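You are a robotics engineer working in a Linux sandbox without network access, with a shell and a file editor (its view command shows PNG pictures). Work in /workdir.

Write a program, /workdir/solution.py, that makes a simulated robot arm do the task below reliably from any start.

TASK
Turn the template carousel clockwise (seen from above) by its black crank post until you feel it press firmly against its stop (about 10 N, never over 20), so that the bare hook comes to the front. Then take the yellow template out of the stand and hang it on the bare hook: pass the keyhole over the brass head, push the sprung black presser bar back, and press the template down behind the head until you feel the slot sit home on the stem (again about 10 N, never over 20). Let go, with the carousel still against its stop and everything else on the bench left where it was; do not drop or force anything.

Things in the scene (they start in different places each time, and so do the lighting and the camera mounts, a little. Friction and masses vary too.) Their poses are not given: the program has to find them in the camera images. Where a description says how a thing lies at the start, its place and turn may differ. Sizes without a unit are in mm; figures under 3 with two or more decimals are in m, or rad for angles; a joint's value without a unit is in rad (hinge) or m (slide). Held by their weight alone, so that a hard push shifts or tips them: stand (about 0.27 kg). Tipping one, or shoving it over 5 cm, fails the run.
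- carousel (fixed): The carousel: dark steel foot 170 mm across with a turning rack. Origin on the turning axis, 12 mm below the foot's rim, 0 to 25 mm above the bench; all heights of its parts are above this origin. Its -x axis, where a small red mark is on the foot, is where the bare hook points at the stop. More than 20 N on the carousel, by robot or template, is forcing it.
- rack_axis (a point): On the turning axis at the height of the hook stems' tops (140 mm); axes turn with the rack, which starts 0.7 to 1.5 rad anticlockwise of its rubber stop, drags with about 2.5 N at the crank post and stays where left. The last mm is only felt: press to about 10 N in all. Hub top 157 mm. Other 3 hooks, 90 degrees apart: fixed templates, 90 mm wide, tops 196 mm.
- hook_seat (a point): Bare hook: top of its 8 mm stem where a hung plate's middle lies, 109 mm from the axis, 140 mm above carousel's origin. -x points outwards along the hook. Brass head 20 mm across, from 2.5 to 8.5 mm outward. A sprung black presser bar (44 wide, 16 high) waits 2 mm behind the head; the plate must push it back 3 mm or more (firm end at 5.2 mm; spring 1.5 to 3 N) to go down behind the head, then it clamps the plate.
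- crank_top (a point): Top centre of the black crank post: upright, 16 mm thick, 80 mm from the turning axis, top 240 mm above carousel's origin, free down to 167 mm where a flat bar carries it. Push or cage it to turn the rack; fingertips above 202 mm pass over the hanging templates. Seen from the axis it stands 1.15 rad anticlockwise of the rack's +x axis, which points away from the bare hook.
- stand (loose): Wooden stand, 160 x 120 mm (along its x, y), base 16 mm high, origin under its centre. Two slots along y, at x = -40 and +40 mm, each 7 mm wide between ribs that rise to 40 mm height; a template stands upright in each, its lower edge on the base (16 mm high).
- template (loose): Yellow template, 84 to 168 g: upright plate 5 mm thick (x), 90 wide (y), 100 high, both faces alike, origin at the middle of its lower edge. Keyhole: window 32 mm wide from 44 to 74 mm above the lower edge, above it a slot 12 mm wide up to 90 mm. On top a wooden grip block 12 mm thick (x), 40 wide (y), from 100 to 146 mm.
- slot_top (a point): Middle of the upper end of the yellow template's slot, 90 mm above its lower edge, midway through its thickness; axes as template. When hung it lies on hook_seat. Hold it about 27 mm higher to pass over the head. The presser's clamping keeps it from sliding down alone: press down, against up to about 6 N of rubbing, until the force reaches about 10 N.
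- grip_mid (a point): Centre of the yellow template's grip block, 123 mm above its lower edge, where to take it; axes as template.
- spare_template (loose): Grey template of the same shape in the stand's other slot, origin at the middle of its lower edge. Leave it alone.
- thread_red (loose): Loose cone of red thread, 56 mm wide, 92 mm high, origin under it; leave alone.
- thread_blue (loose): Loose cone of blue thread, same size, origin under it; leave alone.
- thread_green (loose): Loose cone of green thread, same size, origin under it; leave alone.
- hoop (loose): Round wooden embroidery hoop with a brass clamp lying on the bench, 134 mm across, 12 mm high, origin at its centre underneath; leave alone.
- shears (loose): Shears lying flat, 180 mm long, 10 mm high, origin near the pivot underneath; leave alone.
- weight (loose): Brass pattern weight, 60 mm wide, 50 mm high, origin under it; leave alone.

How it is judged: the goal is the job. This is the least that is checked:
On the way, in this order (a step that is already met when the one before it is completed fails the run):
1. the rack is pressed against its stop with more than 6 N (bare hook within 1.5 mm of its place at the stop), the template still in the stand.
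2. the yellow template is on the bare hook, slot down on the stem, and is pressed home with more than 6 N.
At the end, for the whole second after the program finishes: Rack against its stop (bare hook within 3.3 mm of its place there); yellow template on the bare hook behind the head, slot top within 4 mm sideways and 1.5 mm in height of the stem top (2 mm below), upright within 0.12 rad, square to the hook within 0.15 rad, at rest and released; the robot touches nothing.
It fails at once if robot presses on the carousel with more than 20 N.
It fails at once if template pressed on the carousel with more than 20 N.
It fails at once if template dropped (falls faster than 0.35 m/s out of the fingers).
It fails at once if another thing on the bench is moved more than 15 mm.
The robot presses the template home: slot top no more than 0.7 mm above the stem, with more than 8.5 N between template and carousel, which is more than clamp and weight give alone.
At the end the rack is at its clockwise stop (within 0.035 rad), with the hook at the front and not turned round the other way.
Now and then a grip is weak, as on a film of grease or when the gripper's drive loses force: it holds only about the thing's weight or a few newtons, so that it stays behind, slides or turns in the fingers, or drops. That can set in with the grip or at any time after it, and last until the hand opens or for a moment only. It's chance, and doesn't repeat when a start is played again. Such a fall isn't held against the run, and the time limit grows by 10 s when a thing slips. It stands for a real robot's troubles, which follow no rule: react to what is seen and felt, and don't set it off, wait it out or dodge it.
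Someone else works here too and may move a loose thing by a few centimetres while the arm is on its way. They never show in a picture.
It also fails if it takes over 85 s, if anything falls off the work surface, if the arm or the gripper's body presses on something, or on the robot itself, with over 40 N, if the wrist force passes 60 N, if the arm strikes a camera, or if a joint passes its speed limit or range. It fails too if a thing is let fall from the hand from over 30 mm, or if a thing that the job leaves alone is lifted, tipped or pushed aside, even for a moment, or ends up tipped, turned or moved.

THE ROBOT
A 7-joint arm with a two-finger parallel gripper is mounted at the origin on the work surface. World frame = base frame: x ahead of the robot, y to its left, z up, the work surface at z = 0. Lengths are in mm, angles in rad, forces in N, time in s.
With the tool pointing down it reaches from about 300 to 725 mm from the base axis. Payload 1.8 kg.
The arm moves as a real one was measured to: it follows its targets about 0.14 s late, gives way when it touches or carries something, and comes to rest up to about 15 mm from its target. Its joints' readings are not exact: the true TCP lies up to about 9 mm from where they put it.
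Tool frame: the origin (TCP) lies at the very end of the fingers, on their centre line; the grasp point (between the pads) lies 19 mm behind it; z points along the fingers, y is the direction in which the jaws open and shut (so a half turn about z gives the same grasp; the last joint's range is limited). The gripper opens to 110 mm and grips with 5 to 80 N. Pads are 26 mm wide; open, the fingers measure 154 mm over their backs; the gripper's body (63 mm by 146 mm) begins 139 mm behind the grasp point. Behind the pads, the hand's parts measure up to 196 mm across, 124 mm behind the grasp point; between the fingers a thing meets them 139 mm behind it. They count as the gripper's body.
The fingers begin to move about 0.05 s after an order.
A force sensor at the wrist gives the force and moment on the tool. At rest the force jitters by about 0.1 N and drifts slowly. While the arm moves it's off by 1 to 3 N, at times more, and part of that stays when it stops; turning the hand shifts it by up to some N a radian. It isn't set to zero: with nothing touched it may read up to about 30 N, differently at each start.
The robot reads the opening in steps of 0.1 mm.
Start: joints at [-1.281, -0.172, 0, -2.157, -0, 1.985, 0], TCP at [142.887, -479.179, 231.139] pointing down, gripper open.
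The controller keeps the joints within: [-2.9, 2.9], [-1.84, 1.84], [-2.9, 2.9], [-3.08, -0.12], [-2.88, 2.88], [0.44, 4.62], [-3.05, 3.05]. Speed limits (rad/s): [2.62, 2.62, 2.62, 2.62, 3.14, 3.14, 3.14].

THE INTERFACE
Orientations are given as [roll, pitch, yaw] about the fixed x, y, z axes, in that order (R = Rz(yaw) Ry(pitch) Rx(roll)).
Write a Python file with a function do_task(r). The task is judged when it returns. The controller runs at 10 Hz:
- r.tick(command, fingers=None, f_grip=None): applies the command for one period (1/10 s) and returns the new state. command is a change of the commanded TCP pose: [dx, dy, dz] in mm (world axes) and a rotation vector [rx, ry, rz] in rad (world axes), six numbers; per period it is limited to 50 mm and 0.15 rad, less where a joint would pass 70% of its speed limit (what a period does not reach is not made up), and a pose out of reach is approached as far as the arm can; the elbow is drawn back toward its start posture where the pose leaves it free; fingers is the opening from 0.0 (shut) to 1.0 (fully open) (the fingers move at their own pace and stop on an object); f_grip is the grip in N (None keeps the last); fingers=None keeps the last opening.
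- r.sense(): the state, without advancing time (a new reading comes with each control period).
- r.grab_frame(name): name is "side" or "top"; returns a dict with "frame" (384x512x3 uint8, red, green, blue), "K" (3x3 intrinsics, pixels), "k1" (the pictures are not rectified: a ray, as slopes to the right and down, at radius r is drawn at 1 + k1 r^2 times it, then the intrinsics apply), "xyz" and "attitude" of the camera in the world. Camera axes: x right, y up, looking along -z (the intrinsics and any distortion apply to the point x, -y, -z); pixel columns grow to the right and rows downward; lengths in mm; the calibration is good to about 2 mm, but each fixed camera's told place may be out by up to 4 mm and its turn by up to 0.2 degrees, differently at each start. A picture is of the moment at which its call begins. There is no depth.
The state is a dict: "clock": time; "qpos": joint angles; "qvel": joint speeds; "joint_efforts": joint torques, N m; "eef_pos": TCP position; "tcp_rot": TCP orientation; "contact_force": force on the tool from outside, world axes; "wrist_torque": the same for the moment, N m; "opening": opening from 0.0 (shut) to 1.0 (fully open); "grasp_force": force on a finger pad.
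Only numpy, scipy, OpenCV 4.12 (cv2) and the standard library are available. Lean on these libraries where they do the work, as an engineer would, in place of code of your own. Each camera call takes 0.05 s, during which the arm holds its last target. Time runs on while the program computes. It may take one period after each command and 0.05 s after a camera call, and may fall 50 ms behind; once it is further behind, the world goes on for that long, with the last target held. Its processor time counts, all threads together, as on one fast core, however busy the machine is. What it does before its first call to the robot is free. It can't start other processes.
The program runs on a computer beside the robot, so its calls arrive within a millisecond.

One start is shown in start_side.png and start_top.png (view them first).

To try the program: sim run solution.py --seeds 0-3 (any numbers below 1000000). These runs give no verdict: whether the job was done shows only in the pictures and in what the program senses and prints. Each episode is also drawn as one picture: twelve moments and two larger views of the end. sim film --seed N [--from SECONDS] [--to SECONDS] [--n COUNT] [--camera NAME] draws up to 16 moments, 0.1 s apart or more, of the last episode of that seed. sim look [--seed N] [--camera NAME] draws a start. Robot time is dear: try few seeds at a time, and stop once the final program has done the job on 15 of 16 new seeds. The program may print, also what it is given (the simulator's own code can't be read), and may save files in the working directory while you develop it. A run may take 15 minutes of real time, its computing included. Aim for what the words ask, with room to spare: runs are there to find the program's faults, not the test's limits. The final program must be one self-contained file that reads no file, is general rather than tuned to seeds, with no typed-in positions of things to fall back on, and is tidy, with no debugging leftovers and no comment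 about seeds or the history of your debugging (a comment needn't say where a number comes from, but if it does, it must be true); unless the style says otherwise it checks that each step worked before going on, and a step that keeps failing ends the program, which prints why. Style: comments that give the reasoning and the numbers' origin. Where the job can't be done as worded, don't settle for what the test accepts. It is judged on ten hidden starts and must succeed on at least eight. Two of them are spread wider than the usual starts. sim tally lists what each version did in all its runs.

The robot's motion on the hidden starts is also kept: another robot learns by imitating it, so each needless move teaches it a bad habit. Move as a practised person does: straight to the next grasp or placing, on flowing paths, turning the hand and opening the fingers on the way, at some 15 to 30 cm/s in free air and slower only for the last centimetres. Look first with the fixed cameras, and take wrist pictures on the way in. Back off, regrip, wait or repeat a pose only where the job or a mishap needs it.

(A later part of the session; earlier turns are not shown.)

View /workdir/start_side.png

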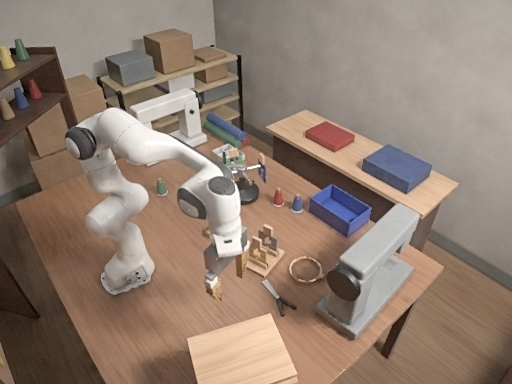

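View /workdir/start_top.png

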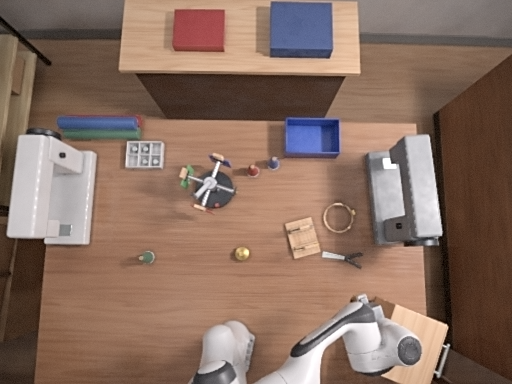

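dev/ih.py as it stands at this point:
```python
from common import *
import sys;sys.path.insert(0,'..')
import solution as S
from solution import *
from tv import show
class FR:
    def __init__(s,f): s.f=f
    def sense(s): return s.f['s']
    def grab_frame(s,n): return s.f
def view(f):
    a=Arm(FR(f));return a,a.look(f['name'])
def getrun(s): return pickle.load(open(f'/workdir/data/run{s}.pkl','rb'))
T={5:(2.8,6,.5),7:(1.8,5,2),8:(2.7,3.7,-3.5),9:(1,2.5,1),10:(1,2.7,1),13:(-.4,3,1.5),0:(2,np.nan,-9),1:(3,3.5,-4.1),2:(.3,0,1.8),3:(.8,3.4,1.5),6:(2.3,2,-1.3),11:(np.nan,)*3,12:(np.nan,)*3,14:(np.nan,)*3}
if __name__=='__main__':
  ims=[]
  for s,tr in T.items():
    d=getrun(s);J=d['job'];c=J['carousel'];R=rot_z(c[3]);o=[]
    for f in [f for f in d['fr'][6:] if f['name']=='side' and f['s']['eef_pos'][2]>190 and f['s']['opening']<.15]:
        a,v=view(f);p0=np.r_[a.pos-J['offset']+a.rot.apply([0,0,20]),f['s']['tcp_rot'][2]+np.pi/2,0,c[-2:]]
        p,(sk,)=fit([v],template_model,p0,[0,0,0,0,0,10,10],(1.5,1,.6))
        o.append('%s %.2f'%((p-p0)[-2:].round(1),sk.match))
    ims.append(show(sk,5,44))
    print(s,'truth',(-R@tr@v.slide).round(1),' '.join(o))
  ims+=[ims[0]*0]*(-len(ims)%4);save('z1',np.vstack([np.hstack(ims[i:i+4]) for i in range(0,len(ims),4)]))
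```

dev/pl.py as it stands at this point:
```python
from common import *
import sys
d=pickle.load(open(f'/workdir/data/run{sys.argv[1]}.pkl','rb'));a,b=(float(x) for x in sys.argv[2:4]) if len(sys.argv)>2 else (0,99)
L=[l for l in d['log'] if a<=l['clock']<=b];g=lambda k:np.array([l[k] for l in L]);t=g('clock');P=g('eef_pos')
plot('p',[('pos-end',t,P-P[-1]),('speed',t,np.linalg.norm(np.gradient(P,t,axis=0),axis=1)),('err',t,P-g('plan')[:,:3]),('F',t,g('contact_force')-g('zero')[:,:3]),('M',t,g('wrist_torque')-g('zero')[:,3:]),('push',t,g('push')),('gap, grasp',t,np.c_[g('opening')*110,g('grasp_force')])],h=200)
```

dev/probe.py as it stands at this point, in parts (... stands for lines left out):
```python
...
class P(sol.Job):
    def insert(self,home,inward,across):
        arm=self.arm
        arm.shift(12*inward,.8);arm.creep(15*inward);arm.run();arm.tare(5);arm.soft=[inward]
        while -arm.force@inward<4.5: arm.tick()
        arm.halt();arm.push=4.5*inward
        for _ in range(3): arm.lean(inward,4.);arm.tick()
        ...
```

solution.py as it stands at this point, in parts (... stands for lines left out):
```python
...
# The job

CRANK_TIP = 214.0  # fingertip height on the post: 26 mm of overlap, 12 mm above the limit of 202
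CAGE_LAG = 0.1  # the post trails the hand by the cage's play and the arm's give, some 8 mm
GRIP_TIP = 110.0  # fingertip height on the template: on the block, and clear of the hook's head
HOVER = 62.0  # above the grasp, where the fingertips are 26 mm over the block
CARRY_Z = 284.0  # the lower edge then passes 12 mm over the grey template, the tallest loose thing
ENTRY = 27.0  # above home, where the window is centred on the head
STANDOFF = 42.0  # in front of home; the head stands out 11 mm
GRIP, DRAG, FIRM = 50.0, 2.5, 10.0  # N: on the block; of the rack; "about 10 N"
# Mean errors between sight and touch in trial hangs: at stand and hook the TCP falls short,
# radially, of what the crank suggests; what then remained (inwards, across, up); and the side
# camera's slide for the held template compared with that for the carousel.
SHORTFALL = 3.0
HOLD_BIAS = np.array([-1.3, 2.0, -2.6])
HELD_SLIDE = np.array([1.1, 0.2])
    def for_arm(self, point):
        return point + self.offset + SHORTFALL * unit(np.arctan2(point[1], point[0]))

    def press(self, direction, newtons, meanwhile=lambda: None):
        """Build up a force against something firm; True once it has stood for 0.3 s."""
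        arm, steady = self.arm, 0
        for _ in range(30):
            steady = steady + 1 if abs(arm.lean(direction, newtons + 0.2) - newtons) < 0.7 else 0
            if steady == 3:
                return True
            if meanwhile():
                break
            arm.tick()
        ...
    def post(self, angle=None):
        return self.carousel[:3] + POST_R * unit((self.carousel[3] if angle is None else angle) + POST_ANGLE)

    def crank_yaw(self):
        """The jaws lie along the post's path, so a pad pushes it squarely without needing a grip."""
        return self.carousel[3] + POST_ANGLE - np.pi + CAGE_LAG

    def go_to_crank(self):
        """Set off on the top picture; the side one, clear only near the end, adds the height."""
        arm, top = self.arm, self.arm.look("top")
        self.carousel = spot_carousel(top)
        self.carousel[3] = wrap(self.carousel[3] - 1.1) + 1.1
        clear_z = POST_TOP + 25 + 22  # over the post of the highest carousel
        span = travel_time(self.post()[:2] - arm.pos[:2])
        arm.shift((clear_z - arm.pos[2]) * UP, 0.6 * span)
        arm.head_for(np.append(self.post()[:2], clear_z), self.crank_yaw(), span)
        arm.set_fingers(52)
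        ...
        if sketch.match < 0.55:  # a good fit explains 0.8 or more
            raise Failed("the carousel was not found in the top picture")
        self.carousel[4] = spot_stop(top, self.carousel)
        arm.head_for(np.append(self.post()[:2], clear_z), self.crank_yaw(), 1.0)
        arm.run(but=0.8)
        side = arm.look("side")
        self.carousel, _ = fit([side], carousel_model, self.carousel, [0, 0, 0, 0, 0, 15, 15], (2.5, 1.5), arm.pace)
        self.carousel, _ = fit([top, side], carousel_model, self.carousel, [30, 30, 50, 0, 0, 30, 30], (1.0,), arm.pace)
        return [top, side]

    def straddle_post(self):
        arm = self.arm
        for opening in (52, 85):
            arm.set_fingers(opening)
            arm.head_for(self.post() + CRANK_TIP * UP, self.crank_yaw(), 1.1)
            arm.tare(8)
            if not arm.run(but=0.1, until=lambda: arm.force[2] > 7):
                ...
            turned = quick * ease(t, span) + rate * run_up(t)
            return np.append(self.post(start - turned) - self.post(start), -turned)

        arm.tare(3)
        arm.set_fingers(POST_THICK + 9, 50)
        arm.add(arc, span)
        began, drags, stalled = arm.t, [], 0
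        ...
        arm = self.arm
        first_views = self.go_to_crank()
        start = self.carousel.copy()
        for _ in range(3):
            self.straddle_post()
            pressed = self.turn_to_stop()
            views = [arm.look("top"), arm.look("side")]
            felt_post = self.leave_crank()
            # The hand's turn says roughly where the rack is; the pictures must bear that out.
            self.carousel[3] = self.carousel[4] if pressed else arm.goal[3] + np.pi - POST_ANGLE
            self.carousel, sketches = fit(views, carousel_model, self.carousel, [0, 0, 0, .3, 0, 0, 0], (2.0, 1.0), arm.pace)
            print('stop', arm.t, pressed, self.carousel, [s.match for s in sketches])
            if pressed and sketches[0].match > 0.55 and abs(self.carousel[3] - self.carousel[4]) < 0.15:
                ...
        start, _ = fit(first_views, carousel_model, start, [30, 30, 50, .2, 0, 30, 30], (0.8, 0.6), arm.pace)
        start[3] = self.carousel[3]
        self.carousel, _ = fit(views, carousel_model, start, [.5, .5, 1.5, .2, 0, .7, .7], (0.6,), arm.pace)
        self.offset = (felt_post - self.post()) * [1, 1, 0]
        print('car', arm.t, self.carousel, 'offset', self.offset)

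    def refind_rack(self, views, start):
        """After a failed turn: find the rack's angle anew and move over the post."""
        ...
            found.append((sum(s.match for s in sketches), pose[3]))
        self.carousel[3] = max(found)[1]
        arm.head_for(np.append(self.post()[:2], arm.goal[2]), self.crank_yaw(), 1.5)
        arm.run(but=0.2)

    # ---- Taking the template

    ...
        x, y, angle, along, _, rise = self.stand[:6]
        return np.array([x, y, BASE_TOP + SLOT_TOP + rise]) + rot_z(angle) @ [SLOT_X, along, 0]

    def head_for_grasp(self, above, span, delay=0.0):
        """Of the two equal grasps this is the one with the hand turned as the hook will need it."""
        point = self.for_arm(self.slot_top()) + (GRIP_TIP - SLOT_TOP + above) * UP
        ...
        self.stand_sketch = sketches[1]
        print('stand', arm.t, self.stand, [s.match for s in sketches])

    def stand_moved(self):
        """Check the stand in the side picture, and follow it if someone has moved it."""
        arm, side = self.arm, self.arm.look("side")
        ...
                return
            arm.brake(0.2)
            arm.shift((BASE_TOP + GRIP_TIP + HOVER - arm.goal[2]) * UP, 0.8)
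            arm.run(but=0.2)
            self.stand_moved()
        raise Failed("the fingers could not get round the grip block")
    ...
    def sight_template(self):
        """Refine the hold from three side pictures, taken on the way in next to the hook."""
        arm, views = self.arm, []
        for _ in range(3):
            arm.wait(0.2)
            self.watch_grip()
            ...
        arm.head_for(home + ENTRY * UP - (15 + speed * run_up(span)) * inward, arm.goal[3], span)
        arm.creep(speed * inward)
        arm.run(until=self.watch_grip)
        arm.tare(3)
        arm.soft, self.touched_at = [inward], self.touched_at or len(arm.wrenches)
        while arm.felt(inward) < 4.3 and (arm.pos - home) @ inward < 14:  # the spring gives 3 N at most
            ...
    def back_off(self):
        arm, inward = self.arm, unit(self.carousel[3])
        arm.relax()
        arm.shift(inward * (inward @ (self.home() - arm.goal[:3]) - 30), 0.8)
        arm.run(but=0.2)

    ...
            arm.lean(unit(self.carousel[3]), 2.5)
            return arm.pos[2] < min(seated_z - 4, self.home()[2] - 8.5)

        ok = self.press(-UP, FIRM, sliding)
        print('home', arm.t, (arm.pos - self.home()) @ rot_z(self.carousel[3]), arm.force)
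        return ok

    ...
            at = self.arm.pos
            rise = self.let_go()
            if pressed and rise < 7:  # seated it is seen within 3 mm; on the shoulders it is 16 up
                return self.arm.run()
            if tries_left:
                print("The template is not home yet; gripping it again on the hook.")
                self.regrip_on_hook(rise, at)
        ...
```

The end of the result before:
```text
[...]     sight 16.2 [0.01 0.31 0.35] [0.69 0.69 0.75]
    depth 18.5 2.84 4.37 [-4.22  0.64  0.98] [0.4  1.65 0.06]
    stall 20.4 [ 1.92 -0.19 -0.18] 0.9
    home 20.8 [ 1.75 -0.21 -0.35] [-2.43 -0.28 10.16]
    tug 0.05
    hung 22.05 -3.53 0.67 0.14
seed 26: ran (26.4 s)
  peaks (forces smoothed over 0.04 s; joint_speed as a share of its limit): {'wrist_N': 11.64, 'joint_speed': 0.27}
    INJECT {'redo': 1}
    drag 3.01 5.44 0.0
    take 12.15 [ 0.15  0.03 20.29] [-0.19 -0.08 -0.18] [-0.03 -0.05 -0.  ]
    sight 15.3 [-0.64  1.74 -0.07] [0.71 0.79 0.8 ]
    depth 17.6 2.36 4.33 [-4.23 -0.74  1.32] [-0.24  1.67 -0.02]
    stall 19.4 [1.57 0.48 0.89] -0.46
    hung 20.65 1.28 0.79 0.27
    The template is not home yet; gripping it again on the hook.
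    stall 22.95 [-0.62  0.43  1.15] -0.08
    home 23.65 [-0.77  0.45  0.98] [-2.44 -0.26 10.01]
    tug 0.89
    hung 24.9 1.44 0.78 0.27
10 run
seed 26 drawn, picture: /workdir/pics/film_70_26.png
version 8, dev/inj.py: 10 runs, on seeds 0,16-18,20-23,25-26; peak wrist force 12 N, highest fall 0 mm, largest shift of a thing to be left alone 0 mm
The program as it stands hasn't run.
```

```bash
cd /workdir/dev; python3 - <<'E'
from ih import *
for s in [0,1,2,3,5,6,8,11,12,15]+list(range(16,28)):
    d=getrun(s);L=d['log'];Q=np.array([l['qpos'] for l in L]);i=Q[:,6].argmax();l=L[i];az=np.arctan2(l['eef_pos'][1],l['eef_pos'][0])
    v=view(d['fr'][0])[1];st=spot_stand(v,d['job']['carousel'],lambda:0)
    Fz=np.array([l['contact_force'][2] for l in L]);g=np.array([l['grasp_force'] for l in L]);e=np.flatnonzero(g>1)[-1]
    print(s,'stop %.2f q7 %.2f pred %.2f q4max %.2f q6 %.2f..%.2f'%(d['job']['carousel'][3],Q[i,6],az-l['tcp_rot'][2],Q[:,3].max(),Q[:,5].min(),Q[:,5].max()),st[:2]-d['job']['stand'][:2],'peak %.1f after %.1f'%(Fz[e-25:e].max()-L[e]['zero'][2],Fz[e+1:e+4].mean()-L[e]['zero'][2]))
E
python3 pl.py 0
```

View /workdir/pics/p.png

```text
0 stop -0.30 q7 2.40 pred 2.40 q4max -1.15 q6 1.67..2.20 [ 0.71 -0.01] peak 9.7 after 1.7
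1 stop 0.26 q7 2.38 pred 2.37 q4max -1.20 q6 1.66..2.27 [-1.51 -0.99] peak 11.1 after 1.7
2 stop -0.26 q7 2.46 pred 2.44 q4max -1.34 q6 1.69..2.12 [ 0.82 -1.88] peak 11.2 after 1.0
3 stop 0.19 q7 2.27 pred 2.25 q4max -1.16 q6 1.63..2.24 [ 0.57 -0.58] peak 11.2 after 1.3
5 stop -0.13 q7 2.58 pred 2.56 q4max -0.97 q6 1.57..2.27 [ 0.06 -1.5 ] peak 10.2 after nan
6 stop -0.08 q7 2.44 pred 2.43 q4max -1.29 q6 1.69..2.27 [-0.85 -0.4 ] peak 11.1 after 1.5
8 stop -0.14 q7 2.57 pred 2.55 q4max -1.32 q6 1.70..2.27 [1.05 0.31] peak 10.8 after nan
11 stop -0.29 q7 2.76 pred 2.74 q4max -1.29 q6 1.69..2.17 [ 0.57 -1.49] peak 10.1 after 1.6
12 stop -0.19 q7 2.70 pred 2.69 q4max -1.17 q6 1.67..2.27 [0.61 1.28] peak 10.0 after 0.6
15 stop -0.24 q7 2.71 pred 2.71 q4max -1.12 q6 1.66..2.10 [-1.    0.02] peak 10.3 after 1.0
16 stop -0.09 q7 2.36 pred 2.35 q4max -1.14 q6 1.68..2.23 [1.38 0.5 ] peak 10.1 after 1.1
17 stop -0.09 q7 2.43 pred 2.42 q4max -1.16 q6 1.66..2.23 [-1.73  0.46] peak 9.9 after 1.5
18 stop -0.25 q7 2.62 pred 2.62 q4max -1.16 q6 1.67..2.26 [1.01 2.72] peak 9.6 after 0.5
19 stop -0.27 q7 2.67 pred 2.66 q4max -1.15 q6 1.67..2.27 [ 0.43 -1.93] peak 10.3 after 1.2
20 stop 0.01 q7 2.35 pred 2.33 q4max -1.35 q6 1.72..2.26 [-0.9  -2.16] peak 9.7 after 1.5
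21 stop -0.26 q7 2.55 pred 2.54 q4max -1.14 q6 1.66..2.26 [-1.83 -2.77] peak 9.7 after 0.9
22 stop 0.09 q7 2.24 pred 2.23 q4max -1.23 q6 1.68..2.22 [ 0.08 -1.44] peak 10.4 after 1.0
23 stop -0.24 q7 2.54 pred 2.53 q4max -1.15 q6 1.67..2.22 [1.   0.58] peak 10.2 after 1.3
24 stop 0.12 q7 2.35 pred 2.34 q4max -1.15 q6 1.65..2.13 [2.21 0.94] peak 10.4 after 1.3
25 stop -0.07 q7 2.40 pred 2.38 q4max -1.44 q6 1.75..2.24 [ 0.24 -1.02] peak 9.9 after 0.4
26 stop 0.18 q7 2.23 pred 2.21 q4max -1.54 q6 1.78..2.26 [-1.88 -2.08] peak 10.0 after 0.1
27 stop 0.27 q7 2.12 pred 2.10 q4max -1.28 q6 1.69..2.14 [ 0.12 -0.08] peak 9.8 after 1.4
<stdin>:6: RuntimeWarning: Mean of empty slice.
numpy/_core/_methods.py:144: RuntimeWarning: invalid value encountered in scalar divide
  ret = ret.dtype.type(ret / rcount)
```

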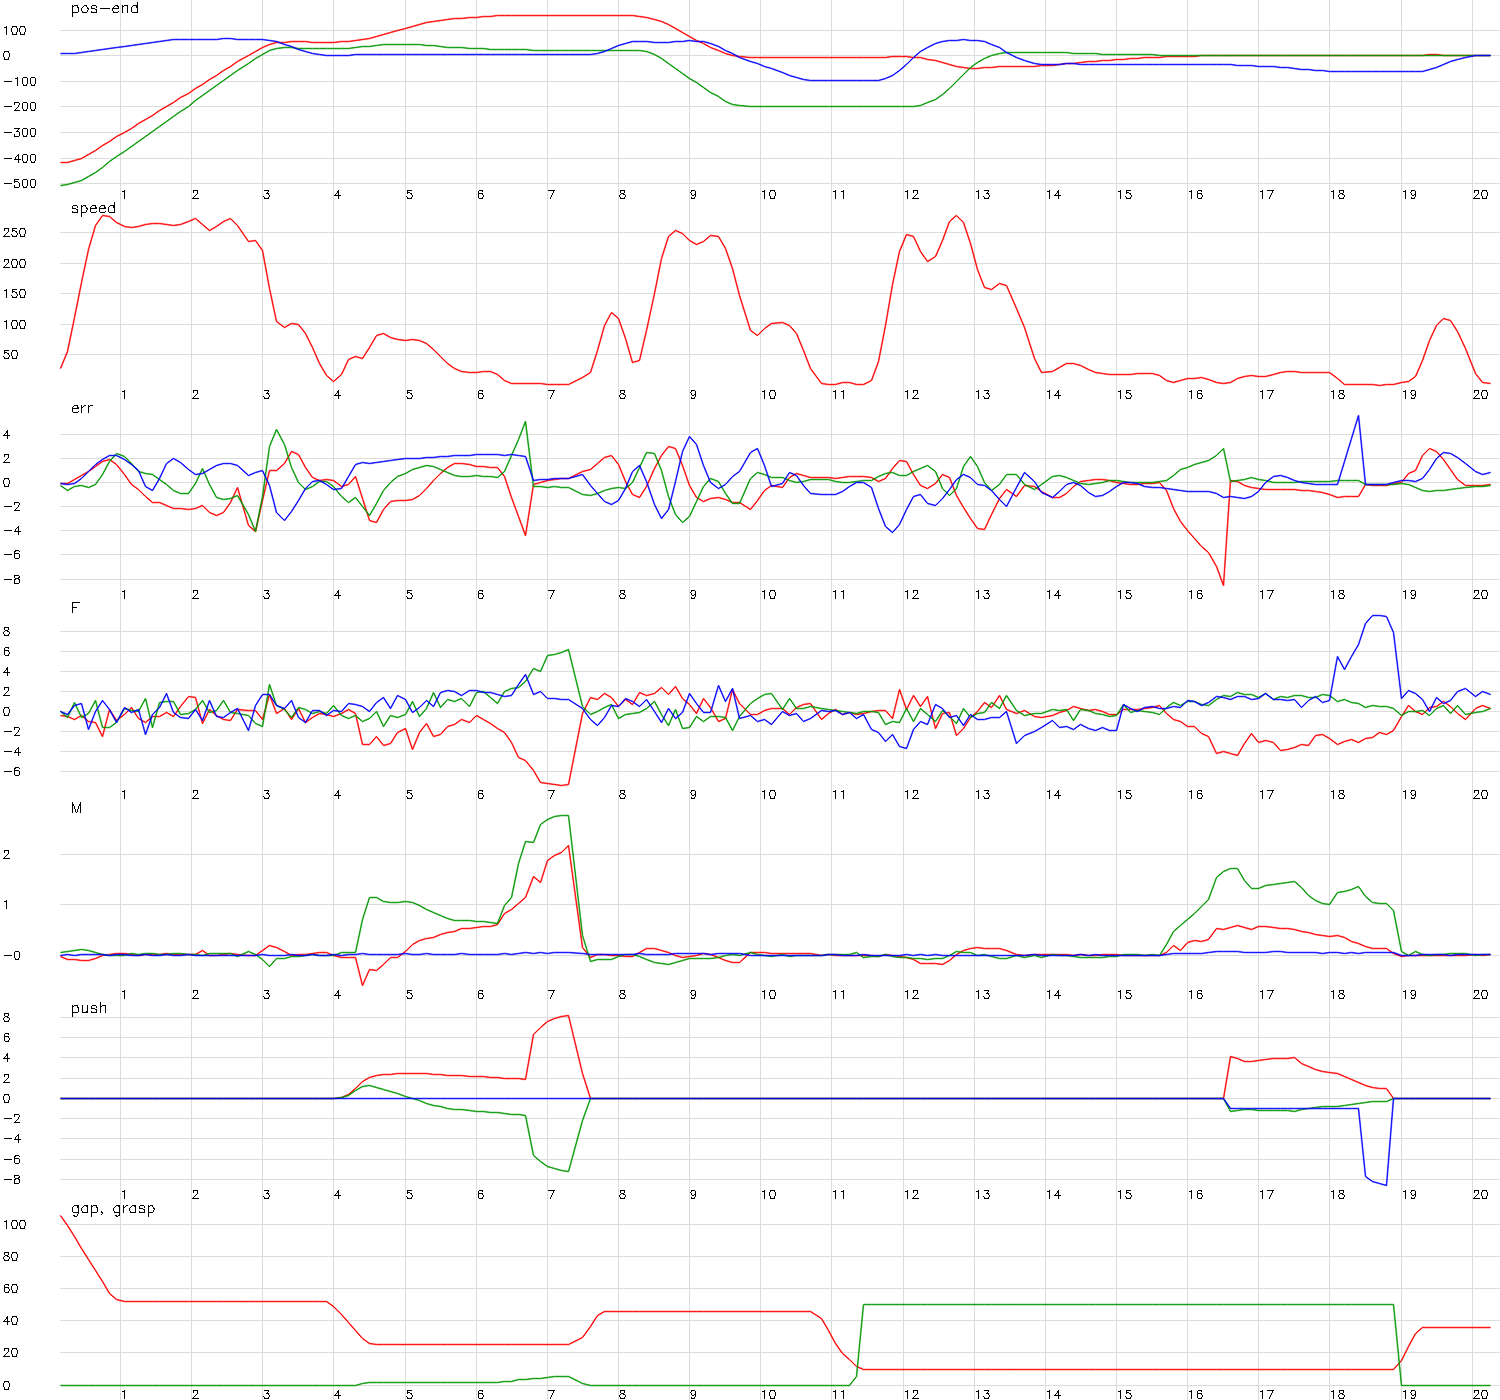

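```bash
cd /workdir/dev; python3 - <<'E'
import re
t=open('p3_task.py').read()
def rep(a,b,new):
    global t
    i=t.index(a);j=t.index(b,i);t=t[:i]+new+t[j:]
def sub(a,b):
    global t
    assert a in t,a
    t=t.replace(a,b)
t=re.sub(r"\n *print\('.*","",t)
rep("CAGE_LAG =","GRIP_TIP =","")
rep("# Mean errors","SHORTFALL =",'''# Mean differences between sight and touch in trial hangs. The TCP falls short of its reading,
# radially, by about 3 mm at the crank and as much again at stand and hook; HOLD_BIAS is what
# then remained (inwards, across, up); HELD_SLIDE is how the side camera's slide for the held
# template differed from that for the carousel.
''')
rep("    def crank_yaw","    def go_to_crank",'''    def crank_yaw(self):
        """The jaws lie along the post's path, so a pad pushes it squarely without needing a grip.

        The hand is turned back 0.1 rad, as the post trails it by the cage's play and the arm's
        give, and by more if the last joint would come within 0.25 rad of its limit of 3.05.
        """
        angle, stop = self.carousel[3:5]
        x, y, _ = self.post(stop)
        last_joint = np.arctan2(y, x) - (stop - 0.25 + POST_ANGLE - np.pi)
        return angle + POST_ANGLE - np.pi + max(0.1, last_joint - 2.8)

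''')
sub("        self.carousel[3] = wrap(self.carousel[3] - 1.1) + 1.1\n","")
sub('''        arm.head_for(np.append(self.post()[:2], clear_z), self.crank_yaw(), 1.0)
''','''        arm.head_for(np.append(self.for_arm(self.post())[:2], clear_z), self.crank_yaw(), 1.0)
        self.stand = spot_stand(top, self.carousel, arm.pace)
''')
sub('''    def straddle_post(self):
        arm = self.arm
''','''    def straddle_post(self, outward):
        arm = self.arm
        point = self.for_arm(self.post()) + CRANK_TIP * UP + outward * unit(self.carousel[3] + POST_ANGLE)
''')
sub("arm.head_for(self.post() + CRANK_TIP * UP, self.crank_yaw(), 1.1)","arm.head_for(point, self.crank_yaw(), 1.1)")
sub('''        for _ in range(3):
            self.straddle_post()''','''        for outward in (0, 9, -9):  # a post that escapes has slid off one edge of the pad
            self.straddle_post(outward)''')
sub('''            # The hand's turn says roughly where the rack is; the pictures must bear that out.
            self.carousel[3] = self.carousel[4] if pressed else arm.goal[3] + np.pi - POST_ANGLE
''','''            # What was felt counts as the stop only if the rack is seen to point at the red mark.
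            self.carousel[3] = self.carousel[4]
''')
rep("    def head_for_grasp","    def stand_moved",'''    def grasp_yaw(self):
        """Of the two equal grasps, the one with the hand turned as the hook will need it."""
        return self.carousel[3] + wrap(self.stand[2] - self.carousel[3], np.pi) - np.pi / 2

    def head_for_grasp(self, above, span, delay=0.0):
        point = self.for_arm(self.slot_top()) + (GRIP_TIP - SLOT_TOP + above) * UP
        self.arm.head_for(point, self.grasp_yaw(), span, delay)

    def set_off_for_stand(self, views):
        """Head for where the stand was at first, find it afresh, and veer to the yellow template."""
        arm = self.arm
        way, turn = np.append(self.stand[:2] - arm.goal[:2], 0), self.grasp_yaw() - arm.goal[3]
        arm.shift(way, max(travel_time(way), RAMP + abs(turn)), turn=turn)  # at most 1 rad/s
        beyond_rack = arm.t + RAMP / 2 + 220 / CRUISE  # 220 mm from the post; until then stay high
        self.stand = spot_stand(views[0], self.carousel, arm.pace)
        self.stand[-2:] = self.carousel[-2:]
        self.stand, sketches = fit(views, stand_model, self.stand, [20, 20, .2, 0, 0, 0, 4, 4], (1.5, 1.0), arm.pace)
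        if min(s.match for s in sketches) < 0.3:  # a good fit explains 0.6 or more
            raise Failed("the stand was not found")
        if sum(s.yellowness("yellow") - s.yellowness("grey") for s in sketches) < 0:
            self.stand[2] += np.pi
        self.head_for_grasp(arm.goal[2] - BASE_TOP - GRIP_TIP, max(arm.ends - arm.t, 1.0))
        self.head_for_grasp(HOVER, 1.1, max(arm.ends - 0.9, beyond_rack - 0.2, arm.t) - arm.t)
        self.stand, sketches = fit(views, stand_model, self.stand, [9, 9, .1, 3, 3, 0, 9, 9], (0.8, 0.6), arm.pace)
        self.stand_sketch = sketches[1]

''')
sub("arm.shift(inward * (inward @ (self.home() - arm.goal[:3]) - 30), 0.8)","arm.shift(inward * min(inward @ (self.home() - arm.goal[:3]) - 30, 0), 0.8)")
sub('''        arm.run()
        arm.tare(3)
        arm.zero[2] -= 1.2  # the weight of an average template, which the hook is carrying
''','''        arm.run(but=0.2)
''')
sub('''        ok = self.press(-UP, FIRM, sliding)
        return ok''','''        return self.press(-UP, FIRM + 0.4, sliding)  # the sensor's zero is good to about 0.6 N''')
sub("        arm.tare(3)\n        arm.soft, self.touched_at","        arm.tare(5)\n        arm.soft, self.touched_at")
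sub('''def press(self, direction, newtons, meanwhile=lambda: None):
        """Build up a force against something firm; True once it has stood for 0.3 s."""''','''def press(self, direction, newtons, gave_way):
        """Build up a force against something firm; True once it has stood for 0.3 s.

        The aim is 0.2 N high because sticky joints make the force creep up from below.
        """''')
sub("if meanwhile():","if gave_way():")
sub("        self.offset = (felt_post - self.post()) * [1, 1, 0]\n","        self.offset = (felt_post - self.post()) * [1, 1, 0]\n        print(f\"The rack is at its stop; the arm and the top camera differ by {np.linalg.norm(self.offset):.1f} mm.\")\n")
sub('''                return self.arm.run()
''','''                print(f"The template is home: felt {(at - self.home())[2]:+.1f} mm and seen {rise:+.1f} mm"
                      " from the expected height.")
                return self.arm.run()
''')
open('p3_task.py','w').write(t)
E
cat p1_vision.py p2_arm.py p3_task.py > ../solution.py; sed -n '/^# The job/,$p' ../solution.py; awk 'length>120{print FILENAME": "FNR}' ../solution.py
```

```text
# The job

CRANK_TIP = 214.0  # fingertip height on the post: 26 mm of overlap, 12 mm above the limit of 202
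GRIP_TIP = 110.0  # fingertip height on the template: on the block, and clear of the hook's head
HOVER = 62.0  # above the grasp, where the fingertips are 26 mm over the block
CARRY_Z = 284.0  # the lower edge then passes 12 mm over the grey template, the tallest loose thing
ENTRY = 27.0  # above home, where the window is centred on the head
STANDOFF = 42.0  # in front of home; the head stands out 11 mm
GRIP, DRAG, FIRM = 50.0, 2.5, 10.0  # N: on the block; of the rack; "about 10 N"
# Mean differences between sight and touch in trial hangs. The TCP falls short of its reading,
# radially, by about 3 mm at the crank and as much again at stand and hook; HOLD_BIAS is what
# then remained (inwards, across, up); HELD_SLIDE is how the side camera's slide for the held
# template differed from that for the carousel.
SHORTFALL = 3.0
HOLD_BIAS = np.array([-1.3, 2.0, -2.6])
HELD_SLIDE = np.array([1.1, 0.2])


class Slipped(Exception):
    """The grip on the template has gone weak or is lost."""


class Job:
    """Places are "seen" (top camera's frame) unless they have been through for_arm()."""

    def __init__(self, robot):
        self.arm = Arm(robot)
        self.carousel = self.stand = None  # poses, as their models take them
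        self.stand_sketch = None  # the stand in the side picture, to notice if it is moved
        self.offset = np.zeros(3)  # the arm's reading minus the seen place, found at the crank
        self.hold = None  # TCP relative to the slot top, in the template's axes
        self.tries = [(0, 5), (0, -5), (5, 0), (-5, 0)]  # across and up, should the keyhole miss
        self.touched_at = None  # the sensor reading from which on the rack may have been tugged

    def for_arm(self, point):
        return point + self.offset + SHORTFALL * unit(np.arctan2(point[1], point[0]))

    def press(self, direction, newtons, gave_way):
        """Build up a force against something firm; True once it has stood for 0.3 s.

        The aim is 0.2 N high because sticky joints make the force creep up from below.
        """
        arm, steady = self.arm, 0
        for _ in range(30):
            steady = steady + 1 if abs(arm.lean(direction, newtons + 0.2) - newtons) < 0.7 else 0
            if steady == 3:
                return True
            if gave_way():
                break
            arm.tick()
        return False

    # ---- Turning the rack

    def post(self, angle=None):
        return self.carousel[:3] + POST_R * unit((self.carousel[3] if angle is None else angle) + POST_ANGLE)

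    def crank_yaw(self):
        """The jaws lie along the post's path, so a pad pushes it squarely without needing a grip.

        The hand is turned back 0.1 rad, as the post trails it by the cage's play and the arm's
        give, and by more if the last joint would come within 0.25 rad of its limit of 3.05.
        """
        angle, stop = self.carousel[3:5]
        x, y, _ = self.post(stop)
        last_joint = np.arctan2(y, x) - (stop - 0.25 + POST_ANGLE - np.pi)
        return angle + POST_ANGLE - np.pi + max(0.1, last_joint - 2.8)

    def go_to_crank(self):
        """Set off on the top picture; the side one, clear only near the end, adds the height."""
        arm, top = self.arm, self.arm.look("top")
        self.carousel = spot_carousel(top)
        clear_z = POST_TOP + 25 + 22  # over the post of the highest carousel
        span = travel_time(self.post()[:2] - arm.pos[:2])
        arm.shift((clear_z - arm.pos[2]) * UP, 0.6 * span)
        arm.head_for(np.append(self.post()[:2], clear_z), self.crank_yaw(), span)
        arm.set_fingers(52)
        self.carousel, (sketch,) = fit([top], carousel_model, self.carousel, [20, 20, 0, .2, 0, 0, 0], pace=arm.pace)
        if sketch.match < 0.55:  # a good fit explains 0.8 or more
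            raise Failed("the carousel was not found in the top picture")
        self.carousel[4] = spot_stop(top, self.carousel)
        arm.head_for(np.append(self.for_arm(self.post())[:2], clear_z), self.crank_yaw(), 1.0)
        self.stand = spot_stand(top, self.carousel, arm.pace)
        arm.run(but=0.8)
        side = arm.look("side")
        self.carousel, _ = fit([side], carousel_model, self.carousel, [0, 0, 0, 0, 0, 15, 15], (2.5, 1.5), arm.pace)
        self.carousel, _ = fit([top, side], carousel_model, self.carousel, [30, 30, 50, 0, 0, 30, 30], (1.0,), arm.pace)
        return [top, side]

    def straddle_post(self, outward):
        arm = self.arm
        point = self.for_arm(self.post()) + CRANK_TIP * UP + outward * unit(self.carousel[3] + POST_ANGLE)
        for opening in (52, 85):
            arm.set_fingers(opening)
            arm.head_for(point, self.crank_yaw(), 1.1)
            arm.tare(8)
            if not arm.run(but=0.1, until=lambda: arm.force[2] > 7):
                return
            arm.halt()
            arm.set_fingers(85)
            arm.shift(25 * UP, 0.7)
            arm.run()
        raise Failed("the fingers keep landing on the crank post")

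    def turn_to_stop(self):
        """Swing the caged post round, slow into the stop and press; True if the stop was felt."""
        arm, (start, stop) = self.arm, self.carousel[3:5]
        sweep = max(start - stop - 0.13, 0.0)  # at a creep for the last 10 mm, the error of sight
        span, rate = 0.9 + 0.8 * sweep, 22 / POST_R
        quick = max(sweep - rate * run_up(span), 0.0)

        def arc(t):
            turned = quick * ease(t, span) + rate * run_up(t)
            return np.append(self.post(start - turned) - self.post(start), -turned)

        arm.tare(3)
        arm.set_fingers(POST_THICK + 9, 50)
        arm.add(arc, span)
        began, drags, stalled = arm.t, [], 0
        while stalled < 2:
            along, before = unit(arm.plan()[3] + np.pi / 2), arm.pos
            arm.soft, arm.push = [along, np.cross(UP, along), UP], along * DRAG * ease(arm.t - began, 0.6)
            arm.tick()
            felt, speed = arm.felt(along), (arm.pos - before) @ along / DT
            if speed > 12 and felt > 1:
                drags.append(felt)
            # The stop is a hand that no longer advances although it pushes well above the drag.
            stalled = 2 if felt > FIRM else stalled + 1 if speed < 8 and felt > DRAG + 2 else 0
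            if arm.t > arm.ends + 2.0:
                return False
        arm.halt()
        arm.push, at_stop = along * felt, arm.pos
        # Turning the hand shifts the sensor, so 8 N are added to the drag as it has just read.
        drag = np.clip(np.median(drags[-8:] or [DRAG]), DRAG - 0.5, DRAG + 2)
        return self.press(along, drag + 8, lambda: (arm.pos - at_stop) @ along > 8)

    def leave_crank(self):
        """Let go and rise; returns where the post stood by the arm's own reading.

        The pushing pad fixes it along the jaws. Across them it follows from the moment about the
        tool axis, which falls with the force in proportion to the post's distance from that axis.
        """
        arm, pressed = self.arm, len(self.arm.wrenches) - 3
        across, jaws, tool = arm.rot.as_matrix().T
        middle = arm.pos + jaws * (arm.gap - POST_THICK) / 2
        arm.push = arm.push * 0.3
        arm.set_fingers(46)
        arm.tick()
        arm.relax()
        arm.shift((POST_TOP - CRANK_TIP + 24) * UP, 0.8)
        arm.wait(0.3)
        wrenches = np.array(arm.wrenches[pressed:])
        return middle + across * np.polyfit(wrenches[:, :3] @ jaws, wrenches[:, 3:] @ tool, 1)[0] * 1000

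    def turn_rack(self):
        """Ends with the hand on its way to the stand, and every pose refined."""
        arm = self.arm
        first_views = self.go_to_crank()
        start = self.carousel.copy()
        for outward in (0, 9, -9):  # a post that escapes has slid off one edge of the pad
            self.straddle_post(outward)
            pressed = self.turn_to_stop()
            views = [arm.look("top"), arm.look("side")]
            felt_post = self.leave_crank()
            # What was felt counts as the stop only if the rack is seen to point at the red mark.
            self.carousel[3] = self.carousel[4]
            self.carousel, sketches = fit(views, carousel_model, self.carousel, [0, 0, 0, .3, 0, 0, 0], (2.0, 1.0), arm.pace)
            if pressed and sketches[0].match > 0.55 and abs(self.carousel[3] - self.carousel[4]) < 0.15:
                break
            self.refind_rack(views, start[3])
        else:
            raise Failed("the rack could not be pressed against its stop")
        self.set_off_for_stand(views)
        start, _ = fit(first_views, carousel_model, start, [30, 30, 50, .2, 0, 30, 30], (0.8, 0.6), arm.pace)
        start[3] = self.carousel[3]
        self.carousel, _ = fit(views, carousel_model, start, [.5, .5, 1.5, .2, 0, .7, .7], (0.6,), arm.pace)
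        self.offset = (felt_post - self.post()) * [1, 1, 0]
        print(f"The rack is at its stop; the arm and the top camera differ by {np.linalg.norm(self.offset):.1f} mm.")

    def refind_rack(self, views, start):
        """After a failed turn: find the rack's angle anew and move over the post."""
        arm, found = self.arm, []
        for angle in np.arange(self.carousel[4], start + 0.2, 0.2):
            self.carousel[3] = angle
            pose, sketches = fit(views, carousel_model, self.carousel, [0, 0, 0, .2, 0, 0, 0], (2.0, 1.0), arm.pace)
            found.append((sum(s.match for s in sketches), pose[3]))
        self.carousel[3] = max(found)[1]
        arm.head_for(np.append(self.post()[:2], arm.goal[2]), self.crank_yaw(), 1.5)
        arm.run(but=0.2)

    # ---- Taking the template

    def slot_top(self):
        x, y, angle, along, _, rise = self.stand[:6]
        return np.array([x, y, BASE_TOP + SLOT_TOP + rise]) + rot_z(angle) @ [SLOT_X, along, 0]

    def grasp_yaw(self):
        """Of the two equal grasps, the one with the hand turned as the hook will need it."""
        return self.carousel[3] + wrap(self.stand[2] - self.carousel[3], np.pi) - np.pi / 2

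    def head_for_grasp(self, above, span, delay=0.0):
        point = self.for_arm(self.slot_top()) + (GRIP_TIP - SLOT_TOP + above) * UP
        self.arm.head_for(point, self.grasp_yaw(), span, delay)

    def set_off_for_stand(self, views):
        """Head for where the stand was at first, find it afresh, and veer to the yellow template."""
        arm = self.arm
        way, turn = np.append(self.stand[:2] - arm.goal[:2], 0), self.grasp_yaw() - arm.goal[3]
        arm.shift(way, max(travel_time(way), RAMP + abs(turn)), turn=turn)  # at most 1 rad/s
        beyond_rack = arm.t + RAMP / 2 + 220 / CRUISE  # 220 mm from the post; until then stay high
        self.stand = spot_stand(views[0], self.carousel, arm.pace)
        self.stand[-2:] = self.carousel[-2:]
        self.stand, sketches = fit(views, stand_model, self.stand, [20, 20, .2, 0, 0, 0, 4, 4], (1.5, 1.0), arm.pace)
        if min(s.match for s in sketches) < 0.3:  # a good fit explains 0.6 or more
            raise Failed("the stand was not found")
        if sum(s.yellowness("yellow") - s.yellowness("grey") for s in sketches) < 0:
            self.stand[2] += np.pi
        self.head_for_grasp(arm.goal[2] - BASE_TOP - GRIP_TIP, max(arm.ends - arm.t, 1.0))
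        self.head_for_grasp(HOVER, 1.1, max(arm.ends - 0.9, beyond_rack - 0.2, arm.t) - arm.t)
        self.stand, sketches = fit(views, stand_model, self.stand, [9, 9, .1, 3, 3, 0, 9, 9], (0.8, 0.6), arm.pace)
        self.stand_sketch = sketches[1]

    def stand_moved(self):
        """Check the stand in the side picture, and follow it if someone has moved it."""
        arm, side = self.arm, self.arm.look("side")
        slip = stand_slip(self.stand_sketch, side, self.stand)
        if not slip.any():
            return False
        pose = self.stand + np.append(slip, np.zeros(6))
        pose, (sketch,) = fit([side], stand_model, pose, [15, 15, .3, 0, 0, 0, 0, 0], (2.0, 1.2, 0.8, 0.6), arm.pace)
        if sketch.match < 0.4 or np.hypot(*(pose - self.stand)[:2]) < 3:
            return False
        self.stand, self.stand_sketch = pose, sketch
        return True

    def find_template_again(self):
        """After a mishap it may stand further along its slot, or on top of a rib."""
        side, found = self.arm.look("side"), []
        for rise in (0.0, RIB_TOP - BASE_TOP):
            pose = self.stand.copy()
            pose[5] = rise
            found.append(fit([side], stand_model, pose, [2, 2, .03, 6, 1, 0, 0, 0], pace=self.arm.pace))
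        self.stand, (sketch,) = max(found, key=lambda f: f[1][0].match)
        if sketch.yellowness("yellow") < self.stand_sketch.yellowness("yellow") - 0.12:
            raise Failed("the template slipped from the fingers and is not in the stand")

    def reach_block(self):
        """Come down round the grip block, watching the stand until the fingers are there."""
        arm = self.arm
        arm.set_fingers(46)
        for _ in range(4):
            self.head_for_grasp(HOVER, 0.7)
            arm.run(but=0.5)
            if self.stand_moved():
                self.head_for_grasp(HOVER, 0.7)
                arm.run(but=0.3)
            self.head_for_grasp(0, 1.1)
            arm.tare(8)

            def blocked():
                return arm.force[2] > 6

            if not (arm.run(but=0.7, until=blocked) or self.stand_moved() or arm.run(but=0.2, until=blocked)
                    or self.stand_moved()):
                return
            arm.brake(0.2)
            arm.shift((BASE_TOP + GRIP_TIP + HOVER - arm.goal[2]) * UP, 0.8)
            arm.run(but=0.2)
            self.stand_moved()
        raise Failed("the fingers could not get round the grip block")

    def close_on_block(self):
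        """Close, slowly at the last and yielding, so that the light stand is not shoved."""
        arm = self.arm
        arm.grip = GRIP
        for _ in range(20):
            arm.set_fingers(0, 80 if arm.finger_order > 24 else 40)
            if arm.gap < 24:
                arm.give_way(unit(arm.goal[3] + np.pi / 2))
            else:
                arm.tare(2)
            arm.tick()
            if arm.state["grasp_force"] > 0.95 * GRIP and arm.t >= arm.ends:
                break
        arm.set_fingers(0)
        return abs(arm.gap - BLOCK_THICK) < 4 and not self.weak()  # the pads give by 2 mm

    def weak(self):
        return self.arm.state["grasp_force"] < 0.9 * GRIP

    def lost(self):
        return self.arm.gap < BLOCK_THICK / 2

    def take(self):
        arm = self.arm
        if not self.close_on_block():
            raise Slipped
        reach = (arm.pos - self.for_arm(self.slot_top())) @ rot_z(arm.goal[3] + np.pi / 2)
        self.hold = reach * [0, 1, 1] + HOLD_BIAS  # the jaws centre its thickness

    def put_back(self, grasp):
        """A weak grip is only cured by opening, and the template may have slid or turned in it,
        so stand it where it was taken and get ready to take it afresh."""
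        arm = self.arm
        arm.brake()
        arm.push, arm.soft = np.zeros(3), []
        arm.run(but=0.2)
        way = (grasp - arm.goal)[:3] * [1, 1, 0]
        if np.linalg.norm(way) > 3 and not self.lost():
            # It can hang up to 36 mm lower than it did before it falls out.
            self.carry_over(way, grasp[3], CARRY_Z + 30, grasp[2] + 70, 0.2)
            arm.run(but=0.2, until=self.lost)
        if not self.lost():
            arm.tare(2)
            arm.creep(-26 * UP)
            while arm.plan()[2] > grasp[2] + 1 and arm.force[2] < 4 and not self.lost():
                arm.tick()
        arm.brake(0.2)
        if self.lost():  # it may have stayed in the stand, or dropped back into it
            arm.set_fingers(46)
            arm.shift(max(grasp[2] + HOVER - arm.goal[2], 0) * UP, 0.6)
            self.head_for_grasp(HOVER, travel_time(grasp[:3] - arm.goal[:3]), 0.2)
            arm.run(but=0.3)
            self.find_template_again()
            self.reach_block()
        else:
            arm.set_fingers(26)  # narrow, so that it cannot fall over if it stands on a rib
            arm.wait(0.4)
            self.find_template_again()
            self.head_for_grasp(0, 0.6)
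            arm.run(but=0.2)

    # ---- Hanging it

    def hook(self):
        return self.carousel[:3] - HOOK_R * unit(self.carousel[3]) + HOOK_Z * UP

    def home(self):
        """The TCP's place when the held template is hung."""
        return self.for_arm(self.hook()) + rot_z(self.carousel[3]) @ self.hold

    def carry_over(self, way, yaw, top_z, end_z, delay):
        """An arch: up, across above the grey template, and down, keeping wide of the rack."""
        arm, inward = self.arm, unit(self.carousel[3])
        span = travel_time(way)
        arm.shift((top_z - arm.goal[2]) * UP, 1.3)
        # A line up to 0.2 rad off the hook's face clears the rack. Of a steeper one, the excess is
        # covered first when it leads away from the rack, and last when it leads towards it.
        slack, short = 0.2 * np.linalg.norm(way), max(0.6 * span, 1.0)
        depth = way @ inward - np.clip(way @ inward, -slack, slack)
        arm.shift(depth * inward, short, delay + (span - short if depth > 0 else 0))
        turn = yaw - arm.goal[3]
        arm.shift(way - depth * inward, span, delay)
        arm.shift(0 * UP, max(0.8 * span, 2.2 * abs(turn)), delay, turn)
        arm.shift((end_z - top_z) * UP, 1.1, delay + span - 0.65)

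    def watch_grip(self):
        if self.weak():
            raise Slipped

    def carry(self):
        arm, inward = self.arm, unit(self.carousel[3])
        front = self.home() + ENTRY * UP - STANDOFF * inward
        self.carry_over((front - arm.goal[:3]) * [1, 1, 0], self.carousel[3] - np.pi / 2,
                        CARRY_Z, front[2], 0.6)  # by 0.6 s it is well out of the slot
        arm.shift(13 * inward, 1.1, arm.ends - arm.t - 0.4)  # rounds the corner into the approach
        arm.run(but=1.5, until=self.watch_grip)

    def sight_template(self):
        """Refine the hold from three side pictures, taken on the way in next to the hook."""
        arm, views = self.arm, []
        for _ in range(3):
            arm.wait(0.2)
            self.watch_grip()
            views.append(arm.look("side"))

        def held_model(pose, view):
            heading = view.hand[3] + np.pi / 2
            tcp = 2 * view.hand[:3] - self.for_arm(view.hand[:3])
            return template_model(np.append(tcp - rot_z(heading) @ pose[:3], heading), view)

        pose = np.r_[self.hold, self.carousel[-2:] + HELD_SLIDE]
        pose, sketches = fit(views, held_model, pose, [1.2, 1.6, 1.8, 1, 1], (1.2, 0.6), arm.pace)
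        if max(s.match for s in sketches) < 0.35:  # in its place it gives 0.5 or more
            raise Slipped
        self.hold = pose[:3]

    def pass_over_head(self):
        """Push the window over the head and the presser back to its firm end; False if blocked.

        The head stops the plate 13 mm sooner than the presser's end, which tells the two apart.
        """
        arm, inward, home = self.arm, unit(self.carousel[3]), self.home()
        speed, span = 18.0, max(arm.ends - arm.t, 0.9)
        arm.head_for(home + ENTRY * UP - (15 + speed * run_up(span)) * inward, arm.goal[3], span)
        arm.creep(speed * inward)
        arm.run(until=self.watch_grip)
        arm.tare(5)
        arm.soft, self.touched_at = [inward], self.touched_at or len(arm.wrenches)
        while arm.felt(inward) < 4.3 and (arm.pos - home) @ inward < 14:  # the spring gives 3 N at most
            arm.tick()
            self.watch_grip()
        arm.halt()
        arm.push = arm.felt(inward) * inward
        return -3.5 < (arm.pos - home) @ inward < 14

    def back_off(self):
        arm, inward = self.arm, unit(self.carousel[3])
        arm.relax()
        arm.shift(inward * min(inward @ (self.home() - arm.goal[:3]) - 30, 0), 0.8)
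        arm.run(but=0.2)

    def slide_down(self):
        """Go down behind the head, giving way sideways so that the slot finds the stem.

        Returns True on meeting something firm near home. The window's shoulders would stop it
        16 mm higher; then it is worked sideways until it drops.
        """
        arm, home_z = self.arm, self.home()[2]
        inward, across = rot_z(self.carousel[3]).T[:2]
        arm.soft = [inward, UP]
        for _ in range(3):
            arm.push = arm.push * [1, 1, 0] - UP
            arm.creep(-20 * UP)
            while arm.force[2] < 6.5:
                if arm.pos[2] < home_z - 8.5:  # so the fingers are sliding down the block
                    arm.halt()
                    return False
                # Once the head covers the slot, just balancing the spring rubs least.
                arm.lean(inward, 4.0 if arm.pos[2] > home_z + 12 else 2.5)
                arm.give_way(across)
                arm.tick()
            arm.halt()
            arm.push = arm.push * [1, 1, 0] - 6.5 * UP
            if arm.pos[2] < home_z + 8:
                return True
            if not self.work_loose(inward, across):
                break
        return False

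    def work_loose(self, inward, across):
        arm, stuck_z = self.arm, self.arm.pos[2]

        def dropped():
            arm.lean(-UP, 6.0)
            arm.lean(inward, 3.8)
            return arm.pos[2] < stuck_z - 2.5

        side = -1 if arm.felt(across) > 0.4 else 1  # failing a hint, towards the rack's stop
        for step in (4.5, -9.0, 12.0):
            arm.shift(side * step * across, abs(step) / 6)
            freed = arm.run(until=dropped)
            arm.halt()
            if freed:
                return True
        return False

    def press_home(self):
        arm, seated_z = self.arm, self.arm.pos[2]

        def sliding():
            arm.lean(unit(self.carousel[3]), 2.5)
            return arm.pos[2] < min(seated_z - 4, self.home()[2] - 8.5)

        return self.press(-UP, FIRM + 0.4, sliding)  # the sensor's zero is good to about 0.6 N

    def restore_rack(self):
        """Nudge the rack back against its stop if the template may have drawn it off.

        Its drag is 1.8 N at the hook; a tug of two thirds of that counts. This comes after the
        press so that the two forces do not add up.
        """
        arm = self.arm
        inward, across = rot_z(self.carousel[3]).T[:2]
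        moments = (np.array(arm.wrenches[self.touched_at:]) - arm.zero)[:, 3:]
        tug = 1000 * (moments @ inward / arm.lever - moments[:, 2] / HOOK_R).max()
        if tug < 1.2:
            return
        arm.halt()
        arm.push = arm.push * [1, 1, 0] - 2.5 * UP
        arm.soft = [inward, across, UP]
        limit = arm.pos @ across + (6 if tug < 2 else 12)  # the slot's play is 4 mm
        for _ in range(20):
            if self.weak() or arm.lean(across, 4.0) > 2.9 or arm.pos @ across > limit:
                break
            arm.tick()

    def let_go(self):
        """Open, rise clear, and return how far above its seat the template is seen to hang."""
        arm = self.arm
        arm.halt()
        arm.push = np.zeros(3)
        arm.tick()
        arm.set_fingers(36, 90)
        arm.tick()
        arm.relax()
        arm.shift(62 * UP, 1.1, 0.1)
        arm.run(but=0.3)
        side = arm.look("side")
        poses = [np.r_[self.hook() + rise * UP, self.carousel[3], self.carousel[-2:]] for rise in (0, 10, 20)]
        found = [fit([side], template_model, pose, [0, 0, 10, 0, 2, 2], (1.5, 0.8), arm.pace) for pose in poses]
        pose, (sketch,) = max(found, key=lambda f: f[1][0].match)
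        if sketch.match < 0.35:  # a good fit explains 0.6 or more
            raise Failed("the template is not to be seen on the hook")
        return pose[2] - self.hook()[2]

    def regrip_on_hook(self, rise, at):
        arm = self.arm
        self.hold[2] = GRIP_TIP - SLOT_TOP
        arm.head_for(np.append(at[:2], self.home()[2] + max(rise, 0)), arm.goal[3], 1.1)
        arm.run(but=0.2)
        self.close_on_block()
        if self.lost():
            raise Failed("the template could not be gripped again on the hook")

    def enter(self):
        """Get the head through the window, trying a little to one side after a miss."""
        arm = self.arm
        self.sight_template()
        sighted = self.hold
        for attempt in range(3):
            if self.pass_over_head():
                return
            # The moment about the vertical tells if the head struck left or right of the window.
            struck = 1000 * arm.moment[2] / max(arm.felt(unit(self.carousel[3])), 1.0)
            self.back_off()
            if attempt == 0 and abs(struck) > 6:
                self.hold = sighted + [0, 5 * np.sign(struck), 0]
            elif attempt < 2:
                self.hold = sighted + [0, *self.tries[0]]
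                self.tries.append(self.tries.pop(0))
        raise Slipped  # the likeliest reason for so large a miss

    def bring_to_hook(self):
        arm = self.arm
        arm.lever = TOOL + GRIP_TIP - 70  # the hook touches some 70 mm above the lower edge
        self.reach_block()
        while True:
            grasp = arm.goal
            try:
                self.take()
                grasp = arm.goal
                self.carry()
                return self.enter()
            except Slipped:
                print("The template is not held as it should be; setting it down to take it afresh.")
                if np.linalg.norm(arm.pos - self.hook()) < 70:
                    self.back_off()
                self.put_back(grasp)
            if arm.t > 66:  # another try takes 13 s of the 85 allowed
                arm.shift(HOVER * UP, 1.0)
                raise Failed("the template could not be brought over the hook's head in time")

    def seat(self):
        for tries_left in (2, 1, 0):
            pressed = self.slide_down() and self.press_home()
            if pressed:
                self.restore_rack()
            at = self.arm.pos
            rise = self.let_go()
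            if pressed and rise < 7:  # seated it is seen within 3 mm; on the shoulders it is 16 up
                print(f"The template is home: felt {(at - self.home())[2]:+.1f} mm and seen {rise:+.1f} mm"
                      " from the expected height.")
                return self.arm.run()
            if tries_left:
                print("The template is not home yet; gripping it again on the hook.")
                self.regrip_on_hook(rise, at)
        raise Failed("the template could not be pressed home")


def do_task(r):
    job = Job(r)
    try:
        job.turn_rack()
        job.bring_to_hook()
        job.seat()
    except Failed as why:
        print("Stopped:", why)
        job.arm.brake()
        job.arm.push = np.zeros(3)
        job.arm.run()
../solution.py: 251
../solution.py: 790
```

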